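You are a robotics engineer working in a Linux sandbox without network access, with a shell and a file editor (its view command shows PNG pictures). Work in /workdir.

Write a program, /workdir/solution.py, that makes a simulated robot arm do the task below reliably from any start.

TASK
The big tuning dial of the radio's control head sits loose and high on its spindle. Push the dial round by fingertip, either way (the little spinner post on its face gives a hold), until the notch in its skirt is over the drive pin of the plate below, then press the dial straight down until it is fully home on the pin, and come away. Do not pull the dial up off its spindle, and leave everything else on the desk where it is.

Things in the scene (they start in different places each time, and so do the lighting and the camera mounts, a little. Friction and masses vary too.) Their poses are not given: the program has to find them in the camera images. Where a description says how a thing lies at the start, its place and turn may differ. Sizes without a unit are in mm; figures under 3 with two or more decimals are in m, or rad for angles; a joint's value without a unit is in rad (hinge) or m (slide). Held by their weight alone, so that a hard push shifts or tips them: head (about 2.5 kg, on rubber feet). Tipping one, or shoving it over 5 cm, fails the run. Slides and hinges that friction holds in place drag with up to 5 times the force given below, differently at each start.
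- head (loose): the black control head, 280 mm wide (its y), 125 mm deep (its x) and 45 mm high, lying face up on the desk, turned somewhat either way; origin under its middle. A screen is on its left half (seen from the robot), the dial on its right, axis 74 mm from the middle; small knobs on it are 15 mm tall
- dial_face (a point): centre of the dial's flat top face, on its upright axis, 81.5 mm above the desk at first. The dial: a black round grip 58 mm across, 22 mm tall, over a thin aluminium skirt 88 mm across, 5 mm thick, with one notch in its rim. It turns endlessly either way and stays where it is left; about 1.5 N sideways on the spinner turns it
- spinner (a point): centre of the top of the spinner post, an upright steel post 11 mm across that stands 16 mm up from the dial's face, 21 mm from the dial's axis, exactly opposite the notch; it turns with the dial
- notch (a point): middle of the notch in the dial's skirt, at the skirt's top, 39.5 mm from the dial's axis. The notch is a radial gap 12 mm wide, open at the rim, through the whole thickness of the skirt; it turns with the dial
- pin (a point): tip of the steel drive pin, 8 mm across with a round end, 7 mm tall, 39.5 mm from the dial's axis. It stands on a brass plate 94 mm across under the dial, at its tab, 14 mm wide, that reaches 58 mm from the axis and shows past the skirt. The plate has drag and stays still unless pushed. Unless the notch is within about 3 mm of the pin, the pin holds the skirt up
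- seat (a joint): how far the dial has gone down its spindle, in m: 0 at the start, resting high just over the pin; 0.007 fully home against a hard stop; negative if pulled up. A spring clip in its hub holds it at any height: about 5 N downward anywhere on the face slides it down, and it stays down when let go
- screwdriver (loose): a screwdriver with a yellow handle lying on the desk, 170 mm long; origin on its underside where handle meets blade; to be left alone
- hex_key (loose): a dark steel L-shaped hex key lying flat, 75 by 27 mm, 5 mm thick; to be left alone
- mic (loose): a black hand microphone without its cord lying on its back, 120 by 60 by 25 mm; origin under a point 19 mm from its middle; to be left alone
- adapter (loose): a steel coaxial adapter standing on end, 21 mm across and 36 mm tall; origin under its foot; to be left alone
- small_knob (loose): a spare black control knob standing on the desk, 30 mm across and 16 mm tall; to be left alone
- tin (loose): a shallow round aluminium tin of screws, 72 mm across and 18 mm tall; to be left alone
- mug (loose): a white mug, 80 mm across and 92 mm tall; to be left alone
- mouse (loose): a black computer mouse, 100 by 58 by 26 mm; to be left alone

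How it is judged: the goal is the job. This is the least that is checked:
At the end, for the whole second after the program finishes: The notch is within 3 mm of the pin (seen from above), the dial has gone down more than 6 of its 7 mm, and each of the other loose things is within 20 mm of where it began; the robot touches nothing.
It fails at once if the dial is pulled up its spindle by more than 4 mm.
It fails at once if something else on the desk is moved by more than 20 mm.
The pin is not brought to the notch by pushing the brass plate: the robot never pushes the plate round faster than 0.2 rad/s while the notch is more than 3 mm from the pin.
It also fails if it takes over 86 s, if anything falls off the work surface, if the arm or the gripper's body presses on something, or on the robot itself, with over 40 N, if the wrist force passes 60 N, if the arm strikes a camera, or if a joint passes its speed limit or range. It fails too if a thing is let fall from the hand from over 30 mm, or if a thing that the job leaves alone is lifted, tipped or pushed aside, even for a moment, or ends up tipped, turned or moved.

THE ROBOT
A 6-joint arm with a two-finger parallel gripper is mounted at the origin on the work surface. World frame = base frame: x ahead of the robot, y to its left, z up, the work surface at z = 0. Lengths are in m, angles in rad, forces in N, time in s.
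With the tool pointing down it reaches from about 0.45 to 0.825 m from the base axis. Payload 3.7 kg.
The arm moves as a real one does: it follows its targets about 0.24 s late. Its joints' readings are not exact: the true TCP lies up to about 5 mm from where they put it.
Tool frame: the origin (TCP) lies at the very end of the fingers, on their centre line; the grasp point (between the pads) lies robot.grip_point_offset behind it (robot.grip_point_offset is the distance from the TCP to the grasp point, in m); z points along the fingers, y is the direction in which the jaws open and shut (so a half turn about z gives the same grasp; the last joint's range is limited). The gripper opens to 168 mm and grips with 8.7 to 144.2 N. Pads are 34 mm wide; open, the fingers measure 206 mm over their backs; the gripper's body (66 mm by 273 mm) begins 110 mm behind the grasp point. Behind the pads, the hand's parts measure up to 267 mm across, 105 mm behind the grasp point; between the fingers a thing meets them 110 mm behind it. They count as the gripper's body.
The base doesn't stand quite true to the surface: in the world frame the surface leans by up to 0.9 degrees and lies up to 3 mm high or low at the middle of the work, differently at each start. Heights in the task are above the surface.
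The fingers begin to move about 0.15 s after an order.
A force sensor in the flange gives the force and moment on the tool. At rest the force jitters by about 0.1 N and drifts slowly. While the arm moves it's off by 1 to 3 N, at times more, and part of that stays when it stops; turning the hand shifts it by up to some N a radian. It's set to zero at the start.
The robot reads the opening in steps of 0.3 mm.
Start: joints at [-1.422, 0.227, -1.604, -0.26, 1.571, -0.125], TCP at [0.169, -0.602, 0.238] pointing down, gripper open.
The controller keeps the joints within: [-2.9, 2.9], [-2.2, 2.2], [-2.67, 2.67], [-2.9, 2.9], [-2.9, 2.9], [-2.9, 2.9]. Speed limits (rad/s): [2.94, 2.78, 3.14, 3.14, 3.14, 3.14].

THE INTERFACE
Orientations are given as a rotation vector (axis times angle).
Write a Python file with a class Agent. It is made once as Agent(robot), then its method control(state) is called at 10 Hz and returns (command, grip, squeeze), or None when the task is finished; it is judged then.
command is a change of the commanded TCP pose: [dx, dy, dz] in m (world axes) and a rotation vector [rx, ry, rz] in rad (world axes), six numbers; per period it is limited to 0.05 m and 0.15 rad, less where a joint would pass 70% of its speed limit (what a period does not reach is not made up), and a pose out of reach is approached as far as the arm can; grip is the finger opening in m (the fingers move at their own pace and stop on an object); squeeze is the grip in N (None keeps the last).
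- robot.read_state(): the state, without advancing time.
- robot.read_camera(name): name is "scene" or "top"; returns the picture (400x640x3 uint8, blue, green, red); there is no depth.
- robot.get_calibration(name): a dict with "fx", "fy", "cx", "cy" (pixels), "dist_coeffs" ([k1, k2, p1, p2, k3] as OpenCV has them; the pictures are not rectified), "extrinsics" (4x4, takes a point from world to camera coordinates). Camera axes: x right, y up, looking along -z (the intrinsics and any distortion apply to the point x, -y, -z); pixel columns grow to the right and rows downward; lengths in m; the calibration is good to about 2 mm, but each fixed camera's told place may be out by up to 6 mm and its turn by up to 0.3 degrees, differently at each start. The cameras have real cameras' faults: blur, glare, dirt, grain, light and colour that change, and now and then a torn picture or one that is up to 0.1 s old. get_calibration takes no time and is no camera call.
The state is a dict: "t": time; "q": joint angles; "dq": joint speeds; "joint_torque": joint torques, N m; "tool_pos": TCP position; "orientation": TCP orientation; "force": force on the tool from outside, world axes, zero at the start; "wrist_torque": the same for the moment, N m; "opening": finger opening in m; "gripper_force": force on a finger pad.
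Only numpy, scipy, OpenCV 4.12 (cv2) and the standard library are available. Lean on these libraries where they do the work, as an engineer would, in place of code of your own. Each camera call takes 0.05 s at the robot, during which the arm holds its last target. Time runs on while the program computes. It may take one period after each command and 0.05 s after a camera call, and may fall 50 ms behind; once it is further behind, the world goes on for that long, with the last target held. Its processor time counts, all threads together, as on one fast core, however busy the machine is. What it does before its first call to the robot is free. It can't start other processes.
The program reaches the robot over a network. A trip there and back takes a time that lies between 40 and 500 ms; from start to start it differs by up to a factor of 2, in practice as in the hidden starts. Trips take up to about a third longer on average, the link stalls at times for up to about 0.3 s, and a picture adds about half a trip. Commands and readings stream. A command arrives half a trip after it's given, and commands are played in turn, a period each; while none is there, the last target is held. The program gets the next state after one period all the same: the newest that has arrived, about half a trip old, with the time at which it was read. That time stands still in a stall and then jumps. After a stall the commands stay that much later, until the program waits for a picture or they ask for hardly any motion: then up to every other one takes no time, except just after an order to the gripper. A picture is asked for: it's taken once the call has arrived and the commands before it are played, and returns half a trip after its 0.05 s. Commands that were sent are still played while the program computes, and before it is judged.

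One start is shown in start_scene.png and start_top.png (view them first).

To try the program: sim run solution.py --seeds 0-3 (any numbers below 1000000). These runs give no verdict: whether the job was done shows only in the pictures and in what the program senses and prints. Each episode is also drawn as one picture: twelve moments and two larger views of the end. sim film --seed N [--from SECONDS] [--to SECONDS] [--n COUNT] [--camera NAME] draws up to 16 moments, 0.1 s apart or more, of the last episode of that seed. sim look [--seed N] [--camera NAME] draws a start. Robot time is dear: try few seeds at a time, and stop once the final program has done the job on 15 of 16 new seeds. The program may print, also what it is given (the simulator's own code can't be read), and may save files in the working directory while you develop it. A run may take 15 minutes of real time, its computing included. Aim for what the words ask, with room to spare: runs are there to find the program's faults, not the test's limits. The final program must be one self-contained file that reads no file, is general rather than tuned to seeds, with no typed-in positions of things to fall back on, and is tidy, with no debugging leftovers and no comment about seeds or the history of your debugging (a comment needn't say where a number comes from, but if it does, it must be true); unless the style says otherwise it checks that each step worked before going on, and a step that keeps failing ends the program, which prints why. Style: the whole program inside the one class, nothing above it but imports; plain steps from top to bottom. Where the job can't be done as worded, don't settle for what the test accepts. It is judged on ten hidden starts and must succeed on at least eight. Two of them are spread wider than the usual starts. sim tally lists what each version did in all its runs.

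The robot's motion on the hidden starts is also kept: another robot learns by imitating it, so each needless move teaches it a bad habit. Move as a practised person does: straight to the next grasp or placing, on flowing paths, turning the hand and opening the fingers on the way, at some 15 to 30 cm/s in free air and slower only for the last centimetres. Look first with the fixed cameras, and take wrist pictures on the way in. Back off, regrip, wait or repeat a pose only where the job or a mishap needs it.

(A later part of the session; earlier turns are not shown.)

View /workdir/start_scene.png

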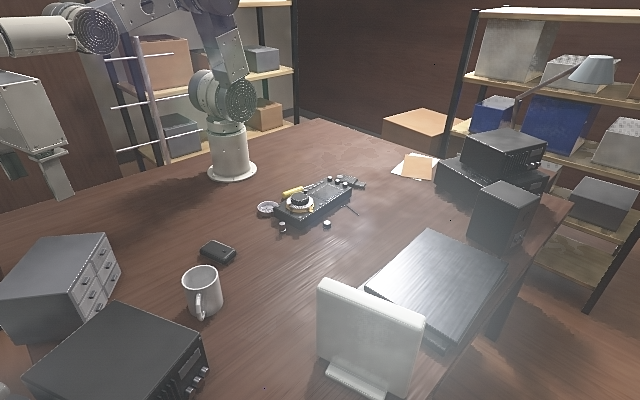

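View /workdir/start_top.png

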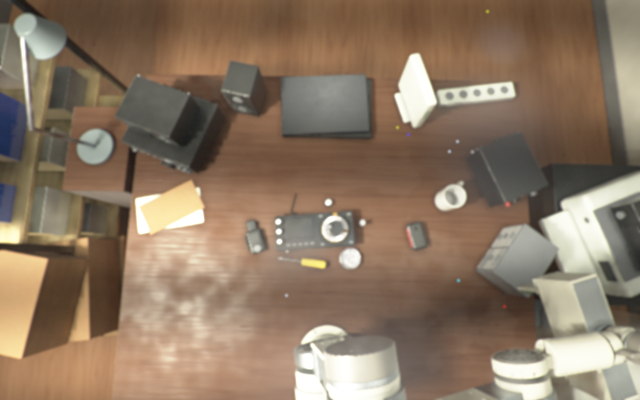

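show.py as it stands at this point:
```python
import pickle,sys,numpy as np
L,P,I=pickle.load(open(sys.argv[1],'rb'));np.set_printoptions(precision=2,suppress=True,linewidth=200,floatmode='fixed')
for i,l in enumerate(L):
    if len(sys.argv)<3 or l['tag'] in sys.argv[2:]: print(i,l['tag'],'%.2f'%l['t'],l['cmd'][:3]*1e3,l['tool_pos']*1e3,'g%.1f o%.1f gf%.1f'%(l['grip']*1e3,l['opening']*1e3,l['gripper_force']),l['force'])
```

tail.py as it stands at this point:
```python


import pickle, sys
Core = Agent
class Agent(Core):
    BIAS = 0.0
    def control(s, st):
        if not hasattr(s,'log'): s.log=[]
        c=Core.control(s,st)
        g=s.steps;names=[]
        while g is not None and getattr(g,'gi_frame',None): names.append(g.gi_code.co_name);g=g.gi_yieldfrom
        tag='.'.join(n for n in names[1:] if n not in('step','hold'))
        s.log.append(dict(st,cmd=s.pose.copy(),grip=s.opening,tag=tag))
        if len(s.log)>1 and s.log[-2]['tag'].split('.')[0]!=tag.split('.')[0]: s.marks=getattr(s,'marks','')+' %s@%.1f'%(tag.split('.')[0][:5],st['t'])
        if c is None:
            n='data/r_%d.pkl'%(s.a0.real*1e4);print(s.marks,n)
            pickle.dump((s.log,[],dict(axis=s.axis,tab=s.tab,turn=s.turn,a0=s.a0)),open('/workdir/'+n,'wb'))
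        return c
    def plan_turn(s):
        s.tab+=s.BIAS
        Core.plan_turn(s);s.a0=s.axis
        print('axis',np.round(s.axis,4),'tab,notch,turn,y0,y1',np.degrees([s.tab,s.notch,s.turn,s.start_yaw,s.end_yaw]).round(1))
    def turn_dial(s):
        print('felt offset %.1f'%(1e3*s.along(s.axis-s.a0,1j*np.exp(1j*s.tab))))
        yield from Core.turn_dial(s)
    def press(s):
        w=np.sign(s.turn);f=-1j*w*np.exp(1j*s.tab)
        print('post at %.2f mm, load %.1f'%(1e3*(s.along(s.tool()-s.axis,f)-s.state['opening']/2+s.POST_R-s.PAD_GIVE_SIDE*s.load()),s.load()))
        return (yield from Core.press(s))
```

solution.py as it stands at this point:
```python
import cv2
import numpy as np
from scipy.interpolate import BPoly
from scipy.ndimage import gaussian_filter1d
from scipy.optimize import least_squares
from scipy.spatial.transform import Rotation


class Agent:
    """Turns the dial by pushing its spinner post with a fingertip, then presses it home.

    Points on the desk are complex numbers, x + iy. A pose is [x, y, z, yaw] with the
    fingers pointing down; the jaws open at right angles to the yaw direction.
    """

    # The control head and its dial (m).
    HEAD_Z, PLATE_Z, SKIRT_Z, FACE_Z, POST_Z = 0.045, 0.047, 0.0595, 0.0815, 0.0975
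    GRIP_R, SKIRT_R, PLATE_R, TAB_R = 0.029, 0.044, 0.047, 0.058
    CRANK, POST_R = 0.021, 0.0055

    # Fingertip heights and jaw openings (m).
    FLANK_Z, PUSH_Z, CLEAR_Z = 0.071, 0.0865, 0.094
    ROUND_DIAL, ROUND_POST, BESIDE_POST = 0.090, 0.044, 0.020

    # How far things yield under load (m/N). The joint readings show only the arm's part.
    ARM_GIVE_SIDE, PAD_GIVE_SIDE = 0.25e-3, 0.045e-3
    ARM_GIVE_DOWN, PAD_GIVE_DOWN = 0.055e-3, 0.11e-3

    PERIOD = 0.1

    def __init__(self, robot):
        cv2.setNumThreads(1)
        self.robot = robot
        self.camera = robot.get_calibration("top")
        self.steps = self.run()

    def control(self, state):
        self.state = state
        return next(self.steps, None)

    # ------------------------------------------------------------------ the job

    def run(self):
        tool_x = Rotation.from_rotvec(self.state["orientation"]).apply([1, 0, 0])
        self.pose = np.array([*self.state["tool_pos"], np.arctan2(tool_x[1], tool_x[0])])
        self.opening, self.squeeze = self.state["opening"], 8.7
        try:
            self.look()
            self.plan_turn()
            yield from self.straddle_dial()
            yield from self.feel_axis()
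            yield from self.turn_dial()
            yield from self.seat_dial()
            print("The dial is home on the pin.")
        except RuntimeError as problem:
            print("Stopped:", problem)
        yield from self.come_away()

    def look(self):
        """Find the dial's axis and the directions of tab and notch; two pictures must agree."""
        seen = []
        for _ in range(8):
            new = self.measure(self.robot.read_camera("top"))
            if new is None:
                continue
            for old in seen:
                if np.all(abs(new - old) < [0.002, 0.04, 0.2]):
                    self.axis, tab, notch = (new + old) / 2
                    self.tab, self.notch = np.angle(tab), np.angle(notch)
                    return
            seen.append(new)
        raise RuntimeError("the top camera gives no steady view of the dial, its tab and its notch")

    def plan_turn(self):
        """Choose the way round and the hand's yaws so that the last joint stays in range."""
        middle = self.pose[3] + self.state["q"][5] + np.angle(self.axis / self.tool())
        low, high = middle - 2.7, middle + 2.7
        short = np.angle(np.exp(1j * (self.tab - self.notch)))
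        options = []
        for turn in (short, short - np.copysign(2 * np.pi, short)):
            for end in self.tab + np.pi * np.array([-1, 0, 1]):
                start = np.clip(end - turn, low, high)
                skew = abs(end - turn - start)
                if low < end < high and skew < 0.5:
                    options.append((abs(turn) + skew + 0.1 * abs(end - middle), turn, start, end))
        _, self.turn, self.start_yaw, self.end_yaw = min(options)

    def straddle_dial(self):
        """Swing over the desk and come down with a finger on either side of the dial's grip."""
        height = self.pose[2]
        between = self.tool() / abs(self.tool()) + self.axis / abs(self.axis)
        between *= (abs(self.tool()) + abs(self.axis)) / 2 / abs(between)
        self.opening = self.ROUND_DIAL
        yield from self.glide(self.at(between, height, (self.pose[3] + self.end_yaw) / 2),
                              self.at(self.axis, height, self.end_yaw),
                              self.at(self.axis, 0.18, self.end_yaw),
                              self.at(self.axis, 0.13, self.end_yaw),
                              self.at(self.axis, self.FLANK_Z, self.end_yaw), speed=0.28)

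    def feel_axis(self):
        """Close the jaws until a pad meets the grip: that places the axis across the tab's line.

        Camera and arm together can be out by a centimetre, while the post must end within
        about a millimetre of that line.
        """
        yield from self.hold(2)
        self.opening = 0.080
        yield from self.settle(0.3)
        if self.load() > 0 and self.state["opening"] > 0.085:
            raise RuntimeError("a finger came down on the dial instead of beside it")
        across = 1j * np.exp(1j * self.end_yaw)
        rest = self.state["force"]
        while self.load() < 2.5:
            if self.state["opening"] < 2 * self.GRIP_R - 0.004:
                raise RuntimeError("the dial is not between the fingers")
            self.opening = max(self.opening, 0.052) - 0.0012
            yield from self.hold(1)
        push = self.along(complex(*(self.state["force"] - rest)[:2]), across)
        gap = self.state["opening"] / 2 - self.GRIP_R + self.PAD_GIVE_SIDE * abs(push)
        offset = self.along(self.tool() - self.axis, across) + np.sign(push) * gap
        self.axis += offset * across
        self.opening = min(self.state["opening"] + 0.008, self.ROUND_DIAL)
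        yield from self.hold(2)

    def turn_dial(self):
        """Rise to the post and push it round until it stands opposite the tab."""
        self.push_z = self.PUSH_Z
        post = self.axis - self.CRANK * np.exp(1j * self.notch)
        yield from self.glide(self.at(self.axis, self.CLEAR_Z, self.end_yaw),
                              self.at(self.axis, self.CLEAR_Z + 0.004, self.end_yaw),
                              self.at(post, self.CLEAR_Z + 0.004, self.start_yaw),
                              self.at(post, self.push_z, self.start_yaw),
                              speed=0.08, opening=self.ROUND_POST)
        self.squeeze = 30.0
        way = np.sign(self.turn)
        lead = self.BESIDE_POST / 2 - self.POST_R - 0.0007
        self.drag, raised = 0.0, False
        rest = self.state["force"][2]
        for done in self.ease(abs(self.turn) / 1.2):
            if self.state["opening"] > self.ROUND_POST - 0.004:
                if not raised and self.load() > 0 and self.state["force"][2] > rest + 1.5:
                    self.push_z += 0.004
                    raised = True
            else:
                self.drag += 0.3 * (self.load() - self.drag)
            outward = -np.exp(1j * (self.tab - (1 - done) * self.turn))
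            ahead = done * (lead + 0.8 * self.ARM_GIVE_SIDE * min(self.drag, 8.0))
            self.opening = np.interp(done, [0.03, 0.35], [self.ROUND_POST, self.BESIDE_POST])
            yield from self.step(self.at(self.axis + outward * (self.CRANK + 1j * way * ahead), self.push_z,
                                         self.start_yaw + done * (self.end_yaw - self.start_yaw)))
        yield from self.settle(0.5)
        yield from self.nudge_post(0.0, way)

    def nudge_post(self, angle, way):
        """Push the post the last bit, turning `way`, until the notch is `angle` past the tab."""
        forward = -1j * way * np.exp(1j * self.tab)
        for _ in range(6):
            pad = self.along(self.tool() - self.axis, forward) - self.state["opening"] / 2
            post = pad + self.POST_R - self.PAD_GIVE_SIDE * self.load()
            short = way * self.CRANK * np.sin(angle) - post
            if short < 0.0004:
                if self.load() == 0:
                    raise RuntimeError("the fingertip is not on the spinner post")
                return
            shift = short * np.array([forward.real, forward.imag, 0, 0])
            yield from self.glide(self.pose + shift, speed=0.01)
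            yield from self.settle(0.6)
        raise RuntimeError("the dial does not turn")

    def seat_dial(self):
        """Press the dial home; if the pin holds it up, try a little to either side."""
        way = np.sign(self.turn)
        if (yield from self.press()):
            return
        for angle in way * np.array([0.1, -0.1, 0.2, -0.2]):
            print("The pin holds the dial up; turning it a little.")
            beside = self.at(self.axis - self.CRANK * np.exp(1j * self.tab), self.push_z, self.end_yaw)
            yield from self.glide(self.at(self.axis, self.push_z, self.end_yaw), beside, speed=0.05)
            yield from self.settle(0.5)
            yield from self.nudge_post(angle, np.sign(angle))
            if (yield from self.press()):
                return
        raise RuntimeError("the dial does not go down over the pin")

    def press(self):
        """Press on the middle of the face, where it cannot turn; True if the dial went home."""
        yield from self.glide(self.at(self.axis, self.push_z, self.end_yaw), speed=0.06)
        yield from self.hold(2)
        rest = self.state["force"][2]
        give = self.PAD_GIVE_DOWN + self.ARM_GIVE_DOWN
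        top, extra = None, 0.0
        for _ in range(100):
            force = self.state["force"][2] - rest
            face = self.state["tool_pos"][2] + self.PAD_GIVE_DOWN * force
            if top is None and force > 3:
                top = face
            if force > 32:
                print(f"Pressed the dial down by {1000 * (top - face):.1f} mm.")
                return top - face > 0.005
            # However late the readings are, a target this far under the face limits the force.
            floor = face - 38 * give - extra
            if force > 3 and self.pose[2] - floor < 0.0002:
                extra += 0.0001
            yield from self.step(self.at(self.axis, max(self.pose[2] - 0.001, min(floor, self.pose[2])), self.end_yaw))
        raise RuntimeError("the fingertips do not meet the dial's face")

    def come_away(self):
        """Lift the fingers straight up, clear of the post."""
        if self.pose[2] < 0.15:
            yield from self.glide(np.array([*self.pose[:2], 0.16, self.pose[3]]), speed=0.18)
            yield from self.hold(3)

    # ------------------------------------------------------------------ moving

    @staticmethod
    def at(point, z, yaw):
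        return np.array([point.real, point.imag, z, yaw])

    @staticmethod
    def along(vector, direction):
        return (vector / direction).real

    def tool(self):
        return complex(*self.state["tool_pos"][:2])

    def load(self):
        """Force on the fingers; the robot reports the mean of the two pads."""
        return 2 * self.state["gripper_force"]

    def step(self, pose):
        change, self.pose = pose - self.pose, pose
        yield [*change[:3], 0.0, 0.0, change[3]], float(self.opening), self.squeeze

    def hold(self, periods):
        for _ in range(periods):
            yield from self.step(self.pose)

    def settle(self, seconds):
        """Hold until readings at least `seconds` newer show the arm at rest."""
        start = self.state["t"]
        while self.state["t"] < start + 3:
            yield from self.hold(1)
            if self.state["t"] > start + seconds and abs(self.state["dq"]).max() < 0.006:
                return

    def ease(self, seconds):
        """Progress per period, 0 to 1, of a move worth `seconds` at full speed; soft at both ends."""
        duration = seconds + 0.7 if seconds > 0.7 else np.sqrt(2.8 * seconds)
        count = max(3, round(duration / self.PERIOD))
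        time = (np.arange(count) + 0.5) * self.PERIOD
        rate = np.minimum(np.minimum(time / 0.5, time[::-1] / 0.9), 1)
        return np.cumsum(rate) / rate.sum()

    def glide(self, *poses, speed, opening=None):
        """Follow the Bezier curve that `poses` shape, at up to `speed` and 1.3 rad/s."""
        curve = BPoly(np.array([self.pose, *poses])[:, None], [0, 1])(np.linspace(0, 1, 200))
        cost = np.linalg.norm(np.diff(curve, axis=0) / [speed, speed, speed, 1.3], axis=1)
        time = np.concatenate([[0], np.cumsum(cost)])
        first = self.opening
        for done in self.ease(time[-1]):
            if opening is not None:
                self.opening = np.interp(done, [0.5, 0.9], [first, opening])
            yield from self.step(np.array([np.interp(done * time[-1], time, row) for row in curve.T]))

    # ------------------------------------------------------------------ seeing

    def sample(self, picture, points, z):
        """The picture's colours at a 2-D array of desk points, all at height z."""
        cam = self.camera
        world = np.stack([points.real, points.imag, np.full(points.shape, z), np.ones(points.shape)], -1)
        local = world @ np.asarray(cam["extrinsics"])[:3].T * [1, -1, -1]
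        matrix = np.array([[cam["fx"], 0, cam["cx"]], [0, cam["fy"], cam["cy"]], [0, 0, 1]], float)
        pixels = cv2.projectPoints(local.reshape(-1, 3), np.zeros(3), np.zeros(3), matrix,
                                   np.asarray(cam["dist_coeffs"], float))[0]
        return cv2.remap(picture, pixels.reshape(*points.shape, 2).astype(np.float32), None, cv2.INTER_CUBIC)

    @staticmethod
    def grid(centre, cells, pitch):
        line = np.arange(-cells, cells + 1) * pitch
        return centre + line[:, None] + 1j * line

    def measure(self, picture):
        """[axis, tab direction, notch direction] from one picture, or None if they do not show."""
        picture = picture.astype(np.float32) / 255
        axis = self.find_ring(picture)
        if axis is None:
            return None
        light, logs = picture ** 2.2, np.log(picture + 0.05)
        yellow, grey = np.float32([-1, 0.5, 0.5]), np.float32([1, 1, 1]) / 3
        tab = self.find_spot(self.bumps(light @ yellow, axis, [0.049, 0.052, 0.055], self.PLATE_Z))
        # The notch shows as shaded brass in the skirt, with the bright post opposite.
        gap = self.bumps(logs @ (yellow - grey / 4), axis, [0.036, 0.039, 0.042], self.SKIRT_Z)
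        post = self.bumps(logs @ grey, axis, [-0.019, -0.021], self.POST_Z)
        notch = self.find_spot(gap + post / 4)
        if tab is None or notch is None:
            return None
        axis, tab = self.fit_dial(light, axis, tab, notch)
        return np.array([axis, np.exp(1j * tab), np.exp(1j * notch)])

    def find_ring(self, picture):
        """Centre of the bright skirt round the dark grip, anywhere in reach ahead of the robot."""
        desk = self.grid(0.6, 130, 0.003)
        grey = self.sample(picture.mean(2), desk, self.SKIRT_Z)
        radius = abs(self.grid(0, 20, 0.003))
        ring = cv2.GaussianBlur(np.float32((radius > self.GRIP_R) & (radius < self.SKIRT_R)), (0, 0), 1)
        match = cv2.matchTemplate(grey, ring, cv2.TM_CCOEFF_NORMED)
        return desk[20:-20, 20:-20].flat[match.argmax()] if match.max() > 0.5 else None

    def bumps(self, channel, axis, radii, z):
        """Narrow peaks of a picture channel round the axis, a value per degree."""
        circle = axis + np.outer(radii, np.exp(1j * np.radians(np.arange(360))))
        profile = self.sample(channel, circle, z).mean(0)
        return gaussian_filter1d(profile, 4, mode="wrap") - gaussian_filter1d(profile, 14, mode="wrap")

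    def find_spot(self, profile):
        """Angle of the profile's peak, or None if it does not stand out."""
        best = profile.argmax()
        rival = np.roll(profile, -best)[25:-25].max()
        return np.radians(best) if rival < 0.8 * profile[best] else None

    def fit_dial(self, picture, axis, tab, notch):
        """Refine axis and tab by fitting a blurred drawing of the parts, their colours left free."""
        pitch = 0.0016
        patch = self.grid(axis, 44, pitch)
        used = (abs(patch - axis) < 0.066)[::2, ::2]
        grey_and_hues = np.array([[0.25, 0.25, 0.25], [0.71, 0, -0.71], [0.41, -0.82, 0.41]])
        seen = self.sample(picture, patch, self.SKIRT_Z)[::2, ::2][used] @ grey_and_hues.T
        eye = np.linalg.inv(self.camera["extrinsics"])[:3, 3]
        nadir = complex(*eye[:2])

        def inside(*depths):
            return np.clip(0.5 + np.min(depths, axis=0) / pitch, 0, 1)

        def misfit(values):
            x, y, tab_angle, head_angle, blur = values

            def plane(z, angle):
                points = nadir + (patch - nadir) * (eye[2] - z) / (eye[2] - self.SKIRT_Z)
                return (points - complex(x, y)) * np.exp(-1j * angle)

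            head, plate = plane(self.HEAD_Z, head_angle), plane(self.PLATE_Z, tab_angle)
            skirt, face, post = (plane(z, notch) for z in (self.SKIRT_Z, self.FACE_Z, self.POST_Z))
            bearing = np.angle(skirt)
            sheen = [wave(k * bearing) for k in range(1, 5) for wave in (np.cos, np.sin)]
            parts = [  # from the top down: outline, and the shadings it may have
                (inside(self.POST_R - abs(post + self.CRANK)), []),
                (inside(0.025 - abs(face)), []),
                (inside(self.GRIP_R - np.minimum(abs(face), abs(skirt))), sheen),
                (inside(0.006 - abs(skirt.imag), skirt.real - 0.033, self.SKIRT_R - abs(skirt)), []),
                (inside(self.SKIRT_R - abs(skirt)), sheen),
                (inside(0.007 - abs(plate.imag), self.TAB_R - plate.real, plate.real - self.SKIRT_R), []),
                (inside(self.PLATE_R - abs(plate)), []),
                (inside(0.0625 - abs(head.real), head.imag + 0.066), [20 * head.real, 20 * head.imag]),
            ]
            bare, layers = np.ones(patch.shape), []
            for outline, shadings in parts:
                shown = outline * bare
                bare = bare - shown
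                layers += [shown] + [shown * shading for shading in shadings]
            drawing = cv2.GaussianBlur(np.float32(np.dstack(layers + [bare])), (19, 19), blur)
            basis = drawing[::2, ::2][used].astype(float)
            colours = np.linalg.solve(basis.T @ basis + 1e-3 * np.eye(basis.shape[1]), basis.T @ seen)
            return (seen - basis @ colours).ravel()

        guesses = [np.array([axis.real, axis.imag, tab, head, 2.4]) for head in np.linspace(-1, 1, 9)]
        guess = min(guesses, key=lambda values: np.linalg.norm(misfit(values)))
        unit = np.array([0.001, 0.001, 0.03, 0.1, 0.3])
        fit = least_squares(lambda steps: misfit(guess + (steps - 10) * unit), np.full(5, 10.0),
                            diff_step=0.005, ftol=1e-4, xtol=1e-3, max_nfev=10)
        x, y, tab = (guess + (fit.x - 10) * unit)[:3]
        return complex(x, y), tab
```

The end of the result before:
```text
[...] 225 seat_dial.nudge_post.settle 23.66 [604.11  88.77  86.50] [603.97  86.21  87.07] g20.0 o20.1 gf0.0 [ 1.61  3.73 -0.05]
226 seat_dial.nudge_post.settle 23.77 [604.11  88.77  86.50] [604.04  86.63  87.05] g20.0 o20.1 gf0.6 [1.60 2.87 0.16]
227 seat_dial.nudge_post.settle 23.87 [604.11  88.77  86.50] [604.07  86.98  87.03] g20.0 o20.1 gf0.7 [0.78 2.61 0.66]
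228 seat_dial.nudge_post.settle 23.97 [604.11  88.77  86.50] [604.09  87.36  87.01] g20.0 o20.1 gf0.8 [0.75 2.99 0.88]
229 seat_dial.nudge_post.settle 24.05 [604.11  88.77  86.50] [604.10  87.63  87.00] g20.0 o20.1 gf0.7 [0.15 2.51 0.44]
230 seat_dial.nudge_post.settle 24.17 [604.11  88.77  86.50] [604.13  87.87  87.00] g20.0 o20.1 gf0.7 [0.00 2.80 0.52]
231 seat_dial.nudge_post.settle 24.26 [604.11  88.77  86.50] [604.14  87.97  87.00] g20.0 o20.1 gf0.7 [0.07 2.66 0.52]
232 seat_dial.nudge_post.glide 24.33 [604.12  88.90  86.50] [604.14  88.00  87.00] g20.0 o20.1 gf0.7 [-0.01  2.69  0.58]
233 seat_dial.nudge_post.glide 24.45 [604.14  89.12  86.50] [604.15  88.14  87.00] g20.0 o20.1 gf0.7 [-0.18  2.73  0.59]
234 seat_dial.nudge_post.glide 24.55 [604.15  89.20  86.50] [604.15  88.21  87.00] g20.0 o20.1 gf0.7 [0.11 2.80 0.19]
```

```bash
cd /workdir; python3 - <<'E'
s=open('solution.py').read()
def rep(a,b):
    global s
    assert s.count(a)==1,a
    s=s.replace(a,b)
a=s.index('    def seat_dial');b=s.index('    def come_away')
s=s[:a]+'''    def seat_dial(self):
        """Press the dial home; if the pin holds it up, try a little to either side."""
        self.face_top = None
        self.sag = self.state["tool_pos"][2] - self.pose[2]
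        if (yield from self.press()):
            return
        for angle in np.sign(self.turn) * np.array([0.1, -0.1, 0.2, -0.2]):
            print("The pin holds the dial up; turning it a little.")
            self.push_z = self.face_top + 0.002
            post = self.axis - self.CRANK * np.exp(1j * self.tab)
            yield from self.glide(self.at(self.axis, self.push_z, self.end_yaw), speed=0.05)
            yield from self.glide(self.at(post, self.push_z, self.end_yaw), speed=0.06)
            yield from self.settle(0.5)
            yield from self.nudge_post(angle, np.sign(angle))
            if (yield from self.press()):
                return
        raise RuntimeError("the dial does not go down over the pin")

    def press(self):
        """Press on the middle of the face, so as not to turn it; True if the dial went home."""
        yield from self.glide(self.at(self.axis, self.push_z, self.end_yaw), speed=0.06)
        rest = self.state["force"][2]
        give = self.ARM_GIVE_DOWN * abs(self.axis)
        clip_force, creep = 26.0, 0.0
        for _ in range(150):
            centred = abs(self.tool() - self.axis) < 0.008
            force = max(self.load(), self.state["force"][2] - rest - 4) if centred else 0.0
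            face = self.state["tool_pos"][2] + self.PAD_GIVE_DOWN * force
            # However late the readings are, a target no further under the face limits the force.
            floor = face - 36 * give
            if force > 2:
                self.face_top = self.face_top or face
                travel = self.face_top - face
                if 0.002 < travel < 0.0055:
                    clip_force = force
                if force > 31 or (travel > 0.0064 and force > clip_force + 5):
                    return travel > 0.0055
                floor = max(floor, self.face_top - self.STROKE - (clip_force + 8) * give)
            down = np.clip(self.pose[2] - (floor - self.sag - creep), 0, 0.0005)
            if force > 2 and down < 0.00005:
                creep += 0.00005
            yield from self.step(self.pose - [0, 0, down, 0])
        raise RuntimeError("the fingertips find no stop under the dial's face")

'''+s[b:]
rep('CRANK, POST_R = 0.021, 0.0055','CRANK, POST_R, STROKE = 0.021, 0.0055, 0.007')
rep('ARM_GIVE_DOWN, PAD_GIVE_DOWN = 0.055e-3, 0.11e-3','ARM_GIVE_DOWN, PAD_GIVE_DOWN = 0.15e-3, 0.015e-3  # the arm\'s per metre of reach')
rep('self.POST_R - 0.0007','self.POST_R')
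rep('short < 0.0004','short < 0.0005')
rep('self.pose + shift, speed=0.01','self.pose + shift, speed=0.0035')
open('solution.py','w').write(s)
s=open('tail.py').read()
rep("        if c is None:\n","        if c is None or len(s.log)%10==0:\n")
rep(";print(s.marks,n)","\n            if c is None: print(s.marks,n)")
rep("        return (yield from Core.press(s))","""        k=len(s.log);ok=yield from Core.press(s)
        L=[l for l in s.log[k+8:] if l['gripper_force']>1]
        print('press',ok,'top %.1f travel %.1f'%(s.face_top*1e3,1e3*(s.face_top-s.state['tool_pos'][2]-.015e-3*s.load())),'F',' '.join('%.0f'%(2*l['gripper_force']) for l in L[::2]))
        return ok""")
open('tail.py','w').write(s)
E
cat solution.py tail.py > dev.py; sim run dev.py --seeds 2-4; sim run dev.py --seeds 20
```

```text
seed 2: ran (24.72 s, 0.23 s of it while the program computed)
  peaks (forces smoothed over 0.04 s; joint_speed as a share of its limit): {'wrist_N': 20.35, 'joint_speed': 0.41}
  printed:
    axis (0.5509-0.0022j) tab,notch,turn,y0,y1 [  -2.5 -134.5  132.  -134.5   -2.5]
    felt offset -4.1
    post at 0.48 mm, load 1.5
    press True top 84.7 travel 7.1 F 9 10 10 10 10 10 10 10 10 10 10 10 10 10 10 10 10 10 11 12 12 13 14
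    The dial is home on the pin.
     feel_@5.0 turn_@8.2 seat_@14.5 come_@21.6 @23.0 data/r_5509.pkl
seed 3: ran (24.68 s, 0.29 s of it while the program computed)
  peaks (forces smoothed over 0.04 s; joint_speed as a share of its limit): {'wrist_N': 20.13, 'joint_speed': 0.41}
  printed:
    axis (0.582-0.05j) tab,notch,turn,y0,y1 [  -1.9 -172.   170.1 -166.8   -1.9]
    felt offset 2.3
    post at 0.60 mm, load 1.5
    press True top 84.1 travel 7.2 F 4 10 10 10 10 10 10 10 10 10 10 10 10 10 12 13 14
    The dial is home on the pin.
     feel_@5.0 turn_@8.2 seat_@15.6 come_@21.5 @22.9 data/r_5819.pkl
seed 4: ran (21.52 s, 0.23 s of it while the program computed)
  peaks (forces smoothed over 0.04 s; joint_speed as a share of its limit): {'wrist_N': 23.46, 'joint_speed': 0.42}
  printed:
    axis (0.4891-0.1081j) tab,notch,turn,y0,y1 [ -30.1  121.  -151.1  121.   -30.1]
    felt offset 2.7
    post at -0.35 mm, load 1.4
    press True top 88.4 travel 7.0 F 3 10 10 10 10 10 10 10 10 10 10 10 10
    The dial is home on the pin.
     feel_@4.0 turn_@7.1 seat_@13.8 come_@18.6 @19.9 data/r_4891.pkl
seed 2 drawn, picture: /workdir/pics/film_32_2.png
seed 3 drawn, picture: /workdir/pics/film_32_3.png
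seed 4 drawn, picture: /workdir/pics/film_32_4.png
3 run
seed 20: ran (23.56 s, 0.27 s of it while the program computed)
  peaks (forces smoothed over 0.04 s; joint_speed as a share of its limit): {'wrist_N': 18.76, 'joint_speed': 0.42}
  printed:
    axis (0.4424+0.0199j) tab,notch,turn,y0,y1 [-14.5  81.  -95.5  81.  -14.5]
    felt offset 3.8
    post at -0.31 mm, load 1.5
    press True top 85.1 travel 7.2 F 3 8 8 8 8 8 8 9 9 10 9 9 10 9 9 9 9 9 9 9 9 10 10 12 13
    The dial is home on the pin.
     feel_@4.8 turn_@7.9 seat_@13.2 come_@20.5 @21.9 data/r_4424.pkl
seed 20 drawn, picture: /workdir/pics/film_33_20.png
1 run
```

```bash
cd /workdir; python3 show.py data/r_4424.pkl | awk '$2~/seat|come|settle/' | cut -c1-130; python3 show.py data/r_4891.pkl | sed -n 78,112p
```

View /workdir/pics/film_32_4.png

```text
38 feel_axis.settle 4.98 [442.42  19.86  71.00] [442.92  19.18  99.88] g80.0 o90.0 gf0.0 [-2.59 -2.04 -0.13]
39 feel_axis.settle 5.09 [442.42  19.86  71.00] [442.52  19.85  88.05] g80.0 o90.0 gf0.0 [-2.96 -2.09 -0.03]
40 feel_axis.settle 5.18 [442.42  19.86  71.00] [442.21  20.10  80.85] g80.0 o90.0 gf0.0 [-2.96 -2.69 -0.23]
41 feel_axis.settle 5.28 [442.42  19.86  71.00] [442.16  20.14  76.03] g80.0 o90.0 gf0.0 [-3.43 -2.76 -0.29]
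42 feel_axis.settle 5.39 [442.42  19.86  71.00] [442.54  20.09  73.83] g80.0 o90.0 gf0.0 [-3.25 -2.49  0.72]
43 feel_axis.settle 5.49 [442.42  19.86  71.00] [442.89  20.03  73.19] g80.0 o90.0 gf0.0 [-3.41 -2.34  0.74]
44 feel_axis.settle 5.59 [442.42  19.86  71.00] [442.97  19.85  72.79] g80.0 o83.3 gf0.0 [-2.99 -2.45  0.74]
45 feel_axis.settle 5.68 [442.42  19.86  71.00] [442.87  19.65  72.40] g80.0 o80.6 gf0.0 [-2.93 -2.38  0.78]
46 feel_axis.settle 5.77 [442.42  19.86  71.00] [442.75  19.53  72.10] g80.0 o80.0 gf0.0 [-2.99 -2.26  0.33]
110 turn_dial.turn_dial.settle 12.18 [424.24  33.45  86.50] [422.40  25.92  87.01] g20.0 o20.1 gf0.5 [-2.90 -4.85 -0.46]
111 turn_dial.turn_dial.settle 12.29 [424.24  33.45  86.50] [422.49  27.85  86.89] g20.0 o20.1 gf0.5 [-1.96 -4.98  1.17]
112 turn_dial.turn_dial.settle 12.37 [424.24  33.45  86.50] [422.72  28.92  86.85] g20.0 o20.1 gf0.5 [-2.38 -4.33  0.98]
113 turn_dial.turn_dial.settle 12.49 [424.24  33.45  86.50] [423.06  30.30  86.75] g20.0 o20.1 gf0.5 [-3.09 -4.15  0.09]
114 turn_dial.turn_dial.settle 12.59 [424.24  33.45  86.50] [423.28  31.05  86.70] g20.0 o20.1 gf0.5 [-2.76 -4.03  0.60]
115 turn_dial.turn_dial.settle 12.69 [424.24  33.45  86.50] [423.54  31.59  86.73] g20.0 o20.1 gf0.6 [-3.24 -4.53  0.86]
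116 turn_dial.turn_dial.settle 12.78 [424.24  33.45  86.50] [423.72  32.07  86.75] g20.0 o20.1 gf0.7 [-4.50 -3.86  0.66]
117 turn_dial.turn_dial.settle 12.89 [424.24  33.45  86.50] [423.88  32.52  86.77] g20.0 o20.1 gf0.8 [-4.64 -4.23  0.55]
118 turn_dial.turn_dial.settle 12.99 [424.24  33.45  86.50] [423.97  32.74  86.80] g20.0 o20.1 gf0.8 [-5.19 -4.04 -0.00]
119 turn_dial.turn_dial.settle 13.05 [424.24  33.45  86.50] [424.02  32.82  86.82] g20.0 o20.1 gf0.8 [-5.26 -3.70 -0.27]
120 seat_dial.press.press.glide 13.19 [424.77  33.18  86.50] [424.13  32.93  86.90] g20.0 o20.1 gf0.7 [-5.19 -3.99 -0.90]
121 seat_dial.press.press.glide 13.29 [426.37  32.35  86.50] [424.19  32.97  86.94] g20.0 o20.1 gf0.7 [-4.83 -4.00 -1.06]
122 seat_dial.press.press.glide 13.38 [429.02  30.97  86.50] [424.22  32.99  86.96] g20.0 o20.1 gf0.7 [-4.78 -3.51 -0.97]
123 seat_dial.press.press.glide 13.48 [432.74  29.04  86.50] [424.23  33.00  86.97] g20.0 o20.1 gf0.7 [-4.72 -3.58 -1.12]
124 seat_dial.press.press.glide 13.59 [435.99  27.36  86.50] [424.24  33.01  86.98] g20.0 o20.1 gf0.7 [-5.11 -3.46 -0.93]
125 seat_dial.press.press.glide 13.68 [438.65  25.98  86.50] [424.29  33.01  87.01] g20.0 o20.1 gf0.7 [-4.96 -3.59 -0.73]
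126 seat_dial.press.press.glide 13.78 [440.71  24.91  86.50] [424.52  32.98  87.06] g20.0 o20.1 gf0.8 [-5.23 -3.85 -0.35]
127 seat_dial.press.press.glide 13.87 [442.19  24.14  86.50] [425.30  32.89  87.16] g20.0 o20.1 gf0.7 [-5.33 -3.14 -0.31]
128 seat_dial.press.press.glide 13.98 [443.07  23.68  86.50] [427.41  32.21  87.31] g20.0 o20.1 gf0.1 [-4.07 -2.89 -0.01]
129 seat_dial.press.press.glide 14.09 [443.37  23.53  86.50] [430.44  30.64  87.35] g20.0 o20.1 gf0.0 [-3.18 -1.73 -0.17]
130 seat_dial.press.press 14.18 [443.37  23.53  86.00] [433.05  29.01  87.09] g20.0 o20.1 gf0.0 [-3.23 -2.58 -0.11]
131 seat_dial.press.press 14.29 [443.37  23.53  85.50] [436.01  27.25  86.86] g20.0 o20.1 gf0.0 [-3.71 -1.67 -0.08]
132 seat_dial.press.press 14.38 [443.37  23.53  85.00] [438.06  26.13  86.84] g20.0 o20.1 gf0.0 [-3.24 -2.08  0.49]
133 seat_dial.press.press 14.49 [443.37  23.53  84.50] [440.41  24.90  86.92] g20.0 o20.1 gf0.0 [-2.50 -2.16  0.26]
134 seat_dial.press.press 14.55 [443.37  23.53  84.16] [441.30  24.41  86.96] g20.0 o20.1 gf0.0 [-3.34 -2.28 -0.08]
135 seat_dial.press.press 14.68 [443.37  23.53  84.16] [442.63  23.63  87.00] g20.0 o20.1 gf0.0 [-3.30 -2.52  0.44]
136 seat_dial.press.press 14.77 [443.37  23.53  84.15] [443.07  23.39  86.94] g20.0 o20.1 gf0.0 [-2.89 -2.35  0.40]
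137 seat_dial.press.press 14.88 [443.37  23.53  83.80] [443.31  23.26  86.59] g20.0 o20.1 gf0.0 [-3.74 -2.27  0.12]
138 seat_dial.press.press 14.96 [443.37  23.53  83.50] [443.49  23.19  86.29] g20.0 o20.1 gf0.0 [-3.30 -2.03  0.33]
139 seat_dial.press.press 15.07 [443.37  23.53  83.13] [443.81  23.11  85.92] g20.0 o20.1 gf0.0 [-2.91 -2.35  0.36]
140 seat_dial.press.press 15.18 [443.37  23.53  82.85] [444.07  23.05  85.65] g20.0 o20.1 gf0.0 [-3.29 -2.61  0.57]
141 seat_dial.press.press 15.29 [443.37  23.53  82.52] [444.00  23.04  85.32] g20.0 o20.1 gf0.0 [-3.15 -2.74  0.45]
142 seat_dial.press.press 15.34 [443.37  23.53  82.41] [443.91  23.03  85.19] g20.0 o20.1 gf0.4 [-2.70 -2.67  1.16]
143 seat_dial.press.press 15.47 [443.37  23.53  82.33] [443.97  22.97  85.08] g20.0 o20.1 gf1.3 [-3.18 -2.58  2.85]
144 seat_dial.press.press 15.58 [443.37  23.53  82.25] [444.10  22.93  84.94] g20.0 o20.1 gf3.7 [-4.84 -2.86  7.83]
145 seat_dial.press.press 15.67 [443.37  23.53  82.08] [444.16  22.92  84.75] g20.0 o20.1 gf4.1 [-5.66 -2.27  8.80]
146 seat_dial.press.press 15.78 [443.37  23.53  81.73] [444.16  22.91  84.40] g20.0 o20.1 gf4.1 [-5.24 -2.37  8.96]
147 seat_dial.press.press 15.88 [443.37  23.53  81.42] [444.16  22.91  84.09] g20.0 o20.1 gf4.1 [-5.31 -2.36  9.01]
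148 seat_dial.press.press 15.99 [443.37  23.53  81.16] [444.16  22.91  83.83] g20.0 o20.1 gf4.1 [-4.95 -2.63  8.91]
149 seat_dial.press.press 16.05 [443.37  23.53  81.07] [444.16  22.91  83.74] g20.0 o20.1 gf4.1 [-5.14 -2.38  9.08]
150 seat_dial.press.press 16.19 [443.37  23.53  80.91] [444.17  22.91  83.58] g20.0 o20.1 gf4.1 [-4.72 -2.25  8.71]
151 seat_dial.press.press 16.27 [443.37  23.53  80.82] [444.17  22.90  83.49] g20.0 o20.1 gf4.1 [-5.15 -2.30  9.01]
152 seat_dial.press.press 16.36 [443.37  23.53  80.64] [444.18  22.90  83.32] g20.0 o20.1 gf4.1 [-5.33 -2.41  9.00]
153 seat_dial.press.press 16.47 [443.37  23.53  80.36] [444.18  22.90  83.03] g20.0 o20.1 gf4.1 [-5.27 -2.62  8.49]
154 seat_dial.press.press 16.58 [443.37  23.53  80.03] [444.18  22.90  82.70] g20.0 o20.1 gf4.2 [-5.22 -2.97  9.06]
155 seat_dial.press.press 16.69 [443.37  23.53  79.80] [444.18  22.90  82.47] g20.0 o20.1 gf4.2 [-5.32 -2.28  9.03]
156 seat_dial.press.press 16.77 [443.37  23.53  79.69] [444.19  22.90  82.35] g20.0 o20.1 gf4.3 [-5.36 -2.45  9.23]
157 seat_dial.press.press 16.88 [443.37  23.53  79.53] [444.19  22.90  82.20] g20.0 o20.1 gf4.4 [-5.55 -2.43  9.20]
158 seat_dial.press.press 16.99 [443.37  23.53  79.39] [444.20  22.90  82.05] g20.0 o20.1 gf4.5 [-5.42 -2.34  9.64]
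159 seat_dial.press.press 17.09 [443.37  23.53  79.20] [444.21  22.90  81.86] g20.0 o20.1 gf4.6 [-6.00 -2.02  9.36]
160 seat_dial.press.press 17.18 [443.37  23.53  78.96] [444.21  22.91  81.61] g20.0 o20.1 gf4.7 [-5.98 -2.32  9.73]
161 seat_dial.press.press 17.28 [443.37  23.53  78.71] [444.22  22.91  81.36] g20.0 o20.1 gf4.9 [-6.32 -2.18 10.35]
162 seat_dial.press.press 17.38 [443.37  23.53  78.52] [444.22  22.90  81.17] g20.0 o20.1 gf4.8 [-5.91 -2.68 10.09]
163 seat_dial.press.press 17.48 [443.37  23.53  78.34] [444.23  22.91  80.99] g20.0 o20.1 gf4.6 [-5.57 -1.96  9.68]
164 seat_dial.press.press 17.58 [443.37  23.53  78.19] [444.24  22.90  80.85] g20.0 o20.1 gf4.6 [-5.94 -2.16  9.78]
165 seat_dial.press.press 17.65 [443.37  23.53  78.08] [444.24  22.91  80.74] g20.0 o20.1 gf4.6 [-5.86 -2.05  9.82]
166 seat_dial.press.press 17.78 [443.37  23.53  77.84] [444.25  22.90  80.49] g20.0 o20.1 gf4.6 [-5.85 -2.09  9.33]
167 seat_dial.press.press 17.88 [443.37  23.53  77.62] [444.25  22.90  80.27] g20.0 o20.1 gf4.8 [-5.94 -2.09  9.80]
168 seat_dial.press.press 17.98 [443.37  23.53  77.40] [444.26  22.90  80.08] g20.0 o20.1 gf4.0 [-4.44 -2.21  8.43]
169 seat_dial.press.press 18.09 [443.37  23.53  77.18] [444.27  22.90  79.85] g20.0 o20.1 gf4.4 [-5.27 -1.88  9.14]
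170 seat_dial.press.press 18.16 [443.37  23.53  77.07] [444.27  22.90  79.73] g20.0 o20.1 gf4.3 [-4.99 -1.99  8.95]
171 seat_dial.press.press 18.28 [443.37  23.53  76.88] [444.28  22.90  79.55] g20.0 o20.1 gf4.3 [-5.13 -2.19  8.99]
172 seat_dial.press.press 18.39 [443.37  23.53  76.69] [444.28  22.90  79.36] g20.0 o20.1 gf4.3 [-5.23 -2.38  8.72]
173 seat_dial.press.press 18.48 [443.37  23.53  76.61] [444.29  22.90  79.19] g20.0 o20.1 gf4.3 [-5.15 -2.31  9.06]
174 seat_dial.press.press 18.58 [443.37  23.53  76.61] [444.29  22.90  78.96] g20.0 o20.1 gf4.3 [-5.05 -2.22  9.27]
175 seat_dial.press.press 18.69 [443.37  23.53  76.56] [444.28  22.90  78.72] g20.0 o20.1 gf4.3 [-4.78 -2.41  9.45]
176 seat_dial.press.press 18.77 [443.37  23.53  76.51] [444.29  22.90  78.59] g20.0 o20.1 gf4.3 [-4.99 -2.19  9.61]
177 seat_dial.press.press 18.89 [443.37  23.53  76.51] [444.29  22.89  78.38] g20.0 o20.1 gf4.3 [-4.75 -1.96  9.28]
178 seat_dial.press.press 18.99 [443.37  23.53  76.46] [444.30  22.89  78.21] g20.0 o20.1 gf4.3 [-4.51 -1.96  9.14]
179 seat_dial.press.press 19.07 [443.37  23.53  76.41] [444.29  22.89  78.09] g20.0 o20.1 gf4.3 [-4.48 -2.02  9.07]
180 seat_dial.press.press 19.18 [443.37  23.53  76.41] [444.29  22.89  77.99] g20.0 o20.1 gf4.3 [-4.37 -1.93  9.36]
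181 seat_dial.press.press 19.28 [443.37  23.53  76.36] [444.29  22.90  77.95] g20.0 o20.1 gf4.3 [-4.21 -2.00  9.26]
182 seat_dial.press.press 19.39 [443.37  23.53  76.31] [444.29  22.89  77.90] g20.0 o20.1 gf4.3 [-4.39 -1.95  9.09]
183 seat_dial.press.press 19.49 [443.37  23.53  76.26] [444.30  22.89  77.87] g20.0 o20.1 gf4.3 [-4.41 -1.70  9.20]
184 seat_dial.press.press 19.58 [443.37  23.53  76.26] [444.31  22.89  77.85] g20.0 o20.1 gf4.6 [-4.75 -1.85  9.61]
185 seat_dial.press.press 19.69 [443.37  23.53  76.21] [444.33  22.88  77.84] g20.0 o20.1 gf4.9 [-4.96 -1.84 10.32]
186 seat_dial.press.press 19.79 [443.37  23.53  76.16] [444.35  22.88  77.83] g20.0 o20.1 gf5.0 [-5.06 -1.90 10.37]
187 seat_dial.press.press 19.88 [443.37  23.53  76.16] [444.36  22.87  77.81] g20.0 o20.1 gf5.2 [-5.87 -1.60 11.26]
188 seat_dial.press.press 19.95 [443.37  23.53  76.11] [444.38  22.87  77.80] g20.0 o20.1 gf5.5 [-5.67 -1.84 11.38]
189 seat_dial.press.press 20.08 [443.37  23.53  76.06] [444.41  22.86  77.78] g20.0 o20.1 gf5.9 [-6.27 -1.56 12.41]
190 seat_dial.press.press 20.18 [443.37  23.53  76.01] [444.43  22.86  77.77] g20.0 o20.1 gf6.2 [-6.79 -1.97 13.03]
191 seat_dial.press.press 20.28 [443.37  23.53  76.01] [444.44  22.85  77.76] g20.0 o20.1 gf6.4 [-7.28 -1.48 13.19]
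192 seat_dial.press.press 20.36 [443.37  23.53  75.96] [444.45  22.84  77.74] g20.0 o20.1 gf6.7 [-7.60 -1.57 13.97]
193 come_away.glide 20.49 [443.37  23.53  77.91] [444.48  22.84  77.73] g20.0 o20.1 gf7.0 [-7.87 -1.39 14.78]
194 come_away.glide 20.57 [443.37  23.53  83.74] [444.49  22.83  77.72] g20.0 o20.1 gf7.3 [-8.26 -1.78 15.05]
195 come_away.glide 20.68 [443.37  23.53  93.46] [444.51  22.83  77.70] g20.0 o20.1 gf7.7 [-8.74 -1.28 16.14]
196 come_away.glide 20.78 [443.37  23.53 107.07] [444.52  22.82  77.68] g20.0 o20.1 gf8.2 [-9.44 -1.63 16.68]
197 come_away.glide 20.89 [443.37  23.53 121.11] [444.54  22.81  77.67] g20.0 o20.1 gf8.5 [-10.34  -1.55  17.82]
198 come_away.glide 20.94 [443.37  23.53 133.00] [444.54  22.81  77.66] g20.0 o20.1 gf8.6 [-10.33  -1.43  18.03]
199 come_away.glide 21.08 [443.37  23.53 142.72] [444.15  22.88  77.81] g20.0 o20.1 gf5.1 [-0.09 -1.13 10.55]
200 come_away.glide 21.14 [443.37  23.53 150.28] [443.06  23.00  78.16] g20.0 o20.1 gf0.2 [-1.84 -2.19  0.92]
201 come_away.glide 21.27 [443.37  23.53 155.68] [441.24  23.23  82.98] g20.0 o20.1 gf0.0 [-3.29 -2.18 -1.58]
202 come_away.glide 21.34 [443.37  23.53 158.92] [441.80  23.16  89.95] g20.0 o20.1 gf0.0 [-3.75 -2.29 -0.58]
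203 come_away.glide 21.48 [443.37  23.53 160.00] [442.89  23.02 107.17] g20.0 o20.1 gf0.0 [-2.91 -1.21 -0.48]
204 come_away 21.59 [443.37  23.53 160.00] [443.61  22.94 121.18] g20.0 o20.1 gf0.0 [-2.97 -2.59 -0.06]
205 come_away 21.68 [443.37  23.53 160.00] [443.85  22.91 131.75] g20.0 o20.1 gf0.0 [-3.62 -2.38 -0.54]
206 come_away 21.79 [443.37  23.53 160.00] [443.83  22.91 142.05] g20.0 o20.1 gf0.0 [-3.27 -3.03  0.41]
77 turn_dial.turn_dial.glide 8.65 [ 496.88 -116.36   95.01] [ 493.87 -110.97   95.30] g62.8 o70.2 gf0.0 [ 4.11 -0.52 -0.52]
78 turn_dial.turn_dial.glide 8.74 [ 497.42 -117.24   94.79] [ 494.51 -111.79   96.04] g59.9 o70.2 gf0.0 [ 3.94 -0.01 -1.14]
79 turn_dial.turn_dial.glide 8.85 [ 497.96 -118.12   94.48] [ 495.27 -112.79   96.72] g56.9 o70.2 gf0.0 [ 4.04  0.80 -0.25]
80 turn_dial.turn_dial.glide 8.93 [ 498.49 -119.01   94.08] [ 495.73 -113.51   96.87] g53.9 o69.3 gf0.0 [ 5.14  0.74 -0.30]
81 turn_dial.turn_dial.glide 9.03 [ 499.03 -119.89   93.56] [ 496.19 -114.29   96.88] g50.9 o67.2 gf0.0 [ 4.72  0.93 -0.35]
82 turn_dial.turn_dial.glide 9.13 [ 499.53 -120.72   92.94] [ 496.77 -115.23   96.84] g48.1 o63.8 gf0.0 [5.36 0.76 0.88]
83 turn_dial.turn_dial.glide 9.24 [ 499.97 -121.46   92.26] [ 497.34 -116.17   96.69] g45.6 o60.8 gf0.0 [ 5.81  0.67 -0.12]
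84 turn_dial.turn_dial.glide 9.35 [ 500.36 -122.09   91.51] [ 497.79 -117.07   96.36] g44.0 o57.8 gf0.0 [4.94 1.98 0.73]
85 turn_dial.turn_dial.glide 9.44 [ 500.68 -122.63   90.71] [ 498.08 -117.79   95.92] g44.0 o54.7 gf0.0 [5.94 2.26 0.81]
86 turn_dial.turn_dial.glide 9.54 [ 500.94 -123.06   89.85] [ 498.48 -118.61   95.41] g44.0 o52.0 gf0.0 [4.88 2.20 0.75]
87 turn_dial.turn_dial.glide 9.64 [ 501.14 -123.39   88.92] [ 499.02 -119.49   94.92] g44.0 o48.9 gf0.0 [6.28 3.05 0.85]
88 turn_dial.turn_dial.glide 9.75 [ 501.27 -123.61   87.92] [ 499.55 -120.37   94.28] g44.0 o46.2 gf0.0 [5.22 3.15 0.95]
89 turn_dial.turn_dial.glide 9.84 [ 501.33 -123.71   86.94] [ 499.95 -121.03   93.65] g44.0 o44.4 gf0.0 [4.77 3.41 0.76]
90 turn_dial.turn_dial.glide 9.93 [ 501.34 -123.72   86.50] [ 500.30 -121.63   92.98] g44.0 o44.1 gf0.0 [4.90 2.96 0.48]
91 turn_dial.turn_dial 10.05 [ 501.10 -123.86   86.50] [ 500.69 -122.26   92.05] g44.0 o44.1 gf0.0 [ 3.29  3.97 -0.14]
92 turn_dial.turn_dial 10.14 [ 500.39 -124.26   86.50] [ 500.93 -122.67   91.26] g44.0 o44.1 gf0.0 [4.59 4.04 0.74]
93 turn_dial.turn_dial 10.23 [ 499.17 -124.86   86.50] [ 501.16 -123.00   90.45] g43.2 o44.1 gf0.0 [4.38 4.54 0.02]
94 turn_dial.turn_dial 10.35 [ 497.40 -125.57   86.50] [ 501.53 -123.35   89.53] g40.8 o44.1 gf0.0 [ 4.28  4.06 -0.18]
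95 turn_dial.turn_dial 10.43 [ 495.04 -126.24   86.50] [ 501.82 -123.62   88.94] g37.7 o44.1 gf0.0 [3.51 3.84 0.44]
96 turn_dial.turn_dial 10.55 [ 492.36 -126.65   86.50] [ 501.90 -123.98   88.23] g34.3 o44.1 gf0.0 [4.35 4.05 0.73]
97 turn_dial.turn_dial 10.65 [ 489.64 -126.72   90.50] [ 501.53 -124.25   87.85] g30.9 o44.1 gf1.6 [5.52 5.41 3.17]
98 turn_dial.turn_dial 10.74 [ 486.93 -126.44   90.50] [ 501.25 -124.43   87.71] g27.5 o43.5 gf3.6 [6.10 6.12 6.78]
99 turn_dial.turn_dial 10.84 [ 484.28 -125.82   90.50] [ 500.33 -124.91   87.81] g24.1 o41.6 gf3.5 [7.67 6.06 7.29]
100 turn_dial.turn_dial 10.95 [ 481.59 -124.80   90.50] [ 498.54 -125.60   87.91] g20.7 o38.6 gf3.7 [8.34 5.71 7.76]
101 turn_dial.turn_dial 11.03 [ 479.06 -123.44   90.50] [ 496.91 -126.07   87.98] g20.0 o35.9 gf3.8 [7.85 5.01 7.78]
102 turn_dial.turn_dial 11.15 [ 476.91 -121.86   90.50] [ 492.76 -126.72   88.47] g20.0 o31.9 gf0.0 [ 5.52  2.75 -0.20]
103 turn_dial.turn_dial 11.25 [ 474.94 -120.00   90.50] [ 490.13 -126.90   89.90] g20.0 o28.6 gf0.5 [ 6.17  3.20 -1.38]
104 turn_dial.turn_dial 11.34 [ 473.21 -117.89   90.50] [ 487.90 -126.74   90.78] g20.0 o25.2 gf0.7 [ 6.16  2.15 -0.99]
105 turn_dial.turn_dial 11.45 [ 471.77 -115.56   90.50] [ 484.88 -126.02   90.94] g20.0 o21.6 gf0.7 [ 7.49  2.43 -1.42]
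106 turn_dial.turn_dial 11.54 [ 470.63 -113.07   90.50] [ 482.28 -125.00   90.85] g20.0 o20.4 gf0.6 [ 6.94  3.31 -0.72]
107 turn_dial.turn_dial 11.65 [ 469.82 -110.45   90.50] [ 479.49 -123.79   90.85] g20.0 o20.1 gf0.6 [ 7.64  1.96 -0.44]
108 turn_dial.turn_dial 11.75 [ 469.35 -107.74   90.50] [ 477.23 -122.62   90.90] g20.0 o20.1 gf0.6 [ 7.31  1.44 -0.37]
109 turn_dial.turn_dial 11.85 [ 469.23 -104.99   90.50] [ 475.26 -120.92   90.93] g20.0 o20.1 gf0.6 [ 6.86 -0.08  0.52]
110 turn_dial.turn_dial 11.93 [ 469.47 -102.24   90.50] [ 473.96 -119.39   90.95] g20.0 o20.1 gf0.6 [ 6.20 -0.32  0.81]
111 turn_dial.turn_dial 12.03 [470.02 -99.68  90.50] [ 472.47 -117.16   90.97] g20.0 o20.1 gf0.6 [ 6.67 -0.46  0.30]
```

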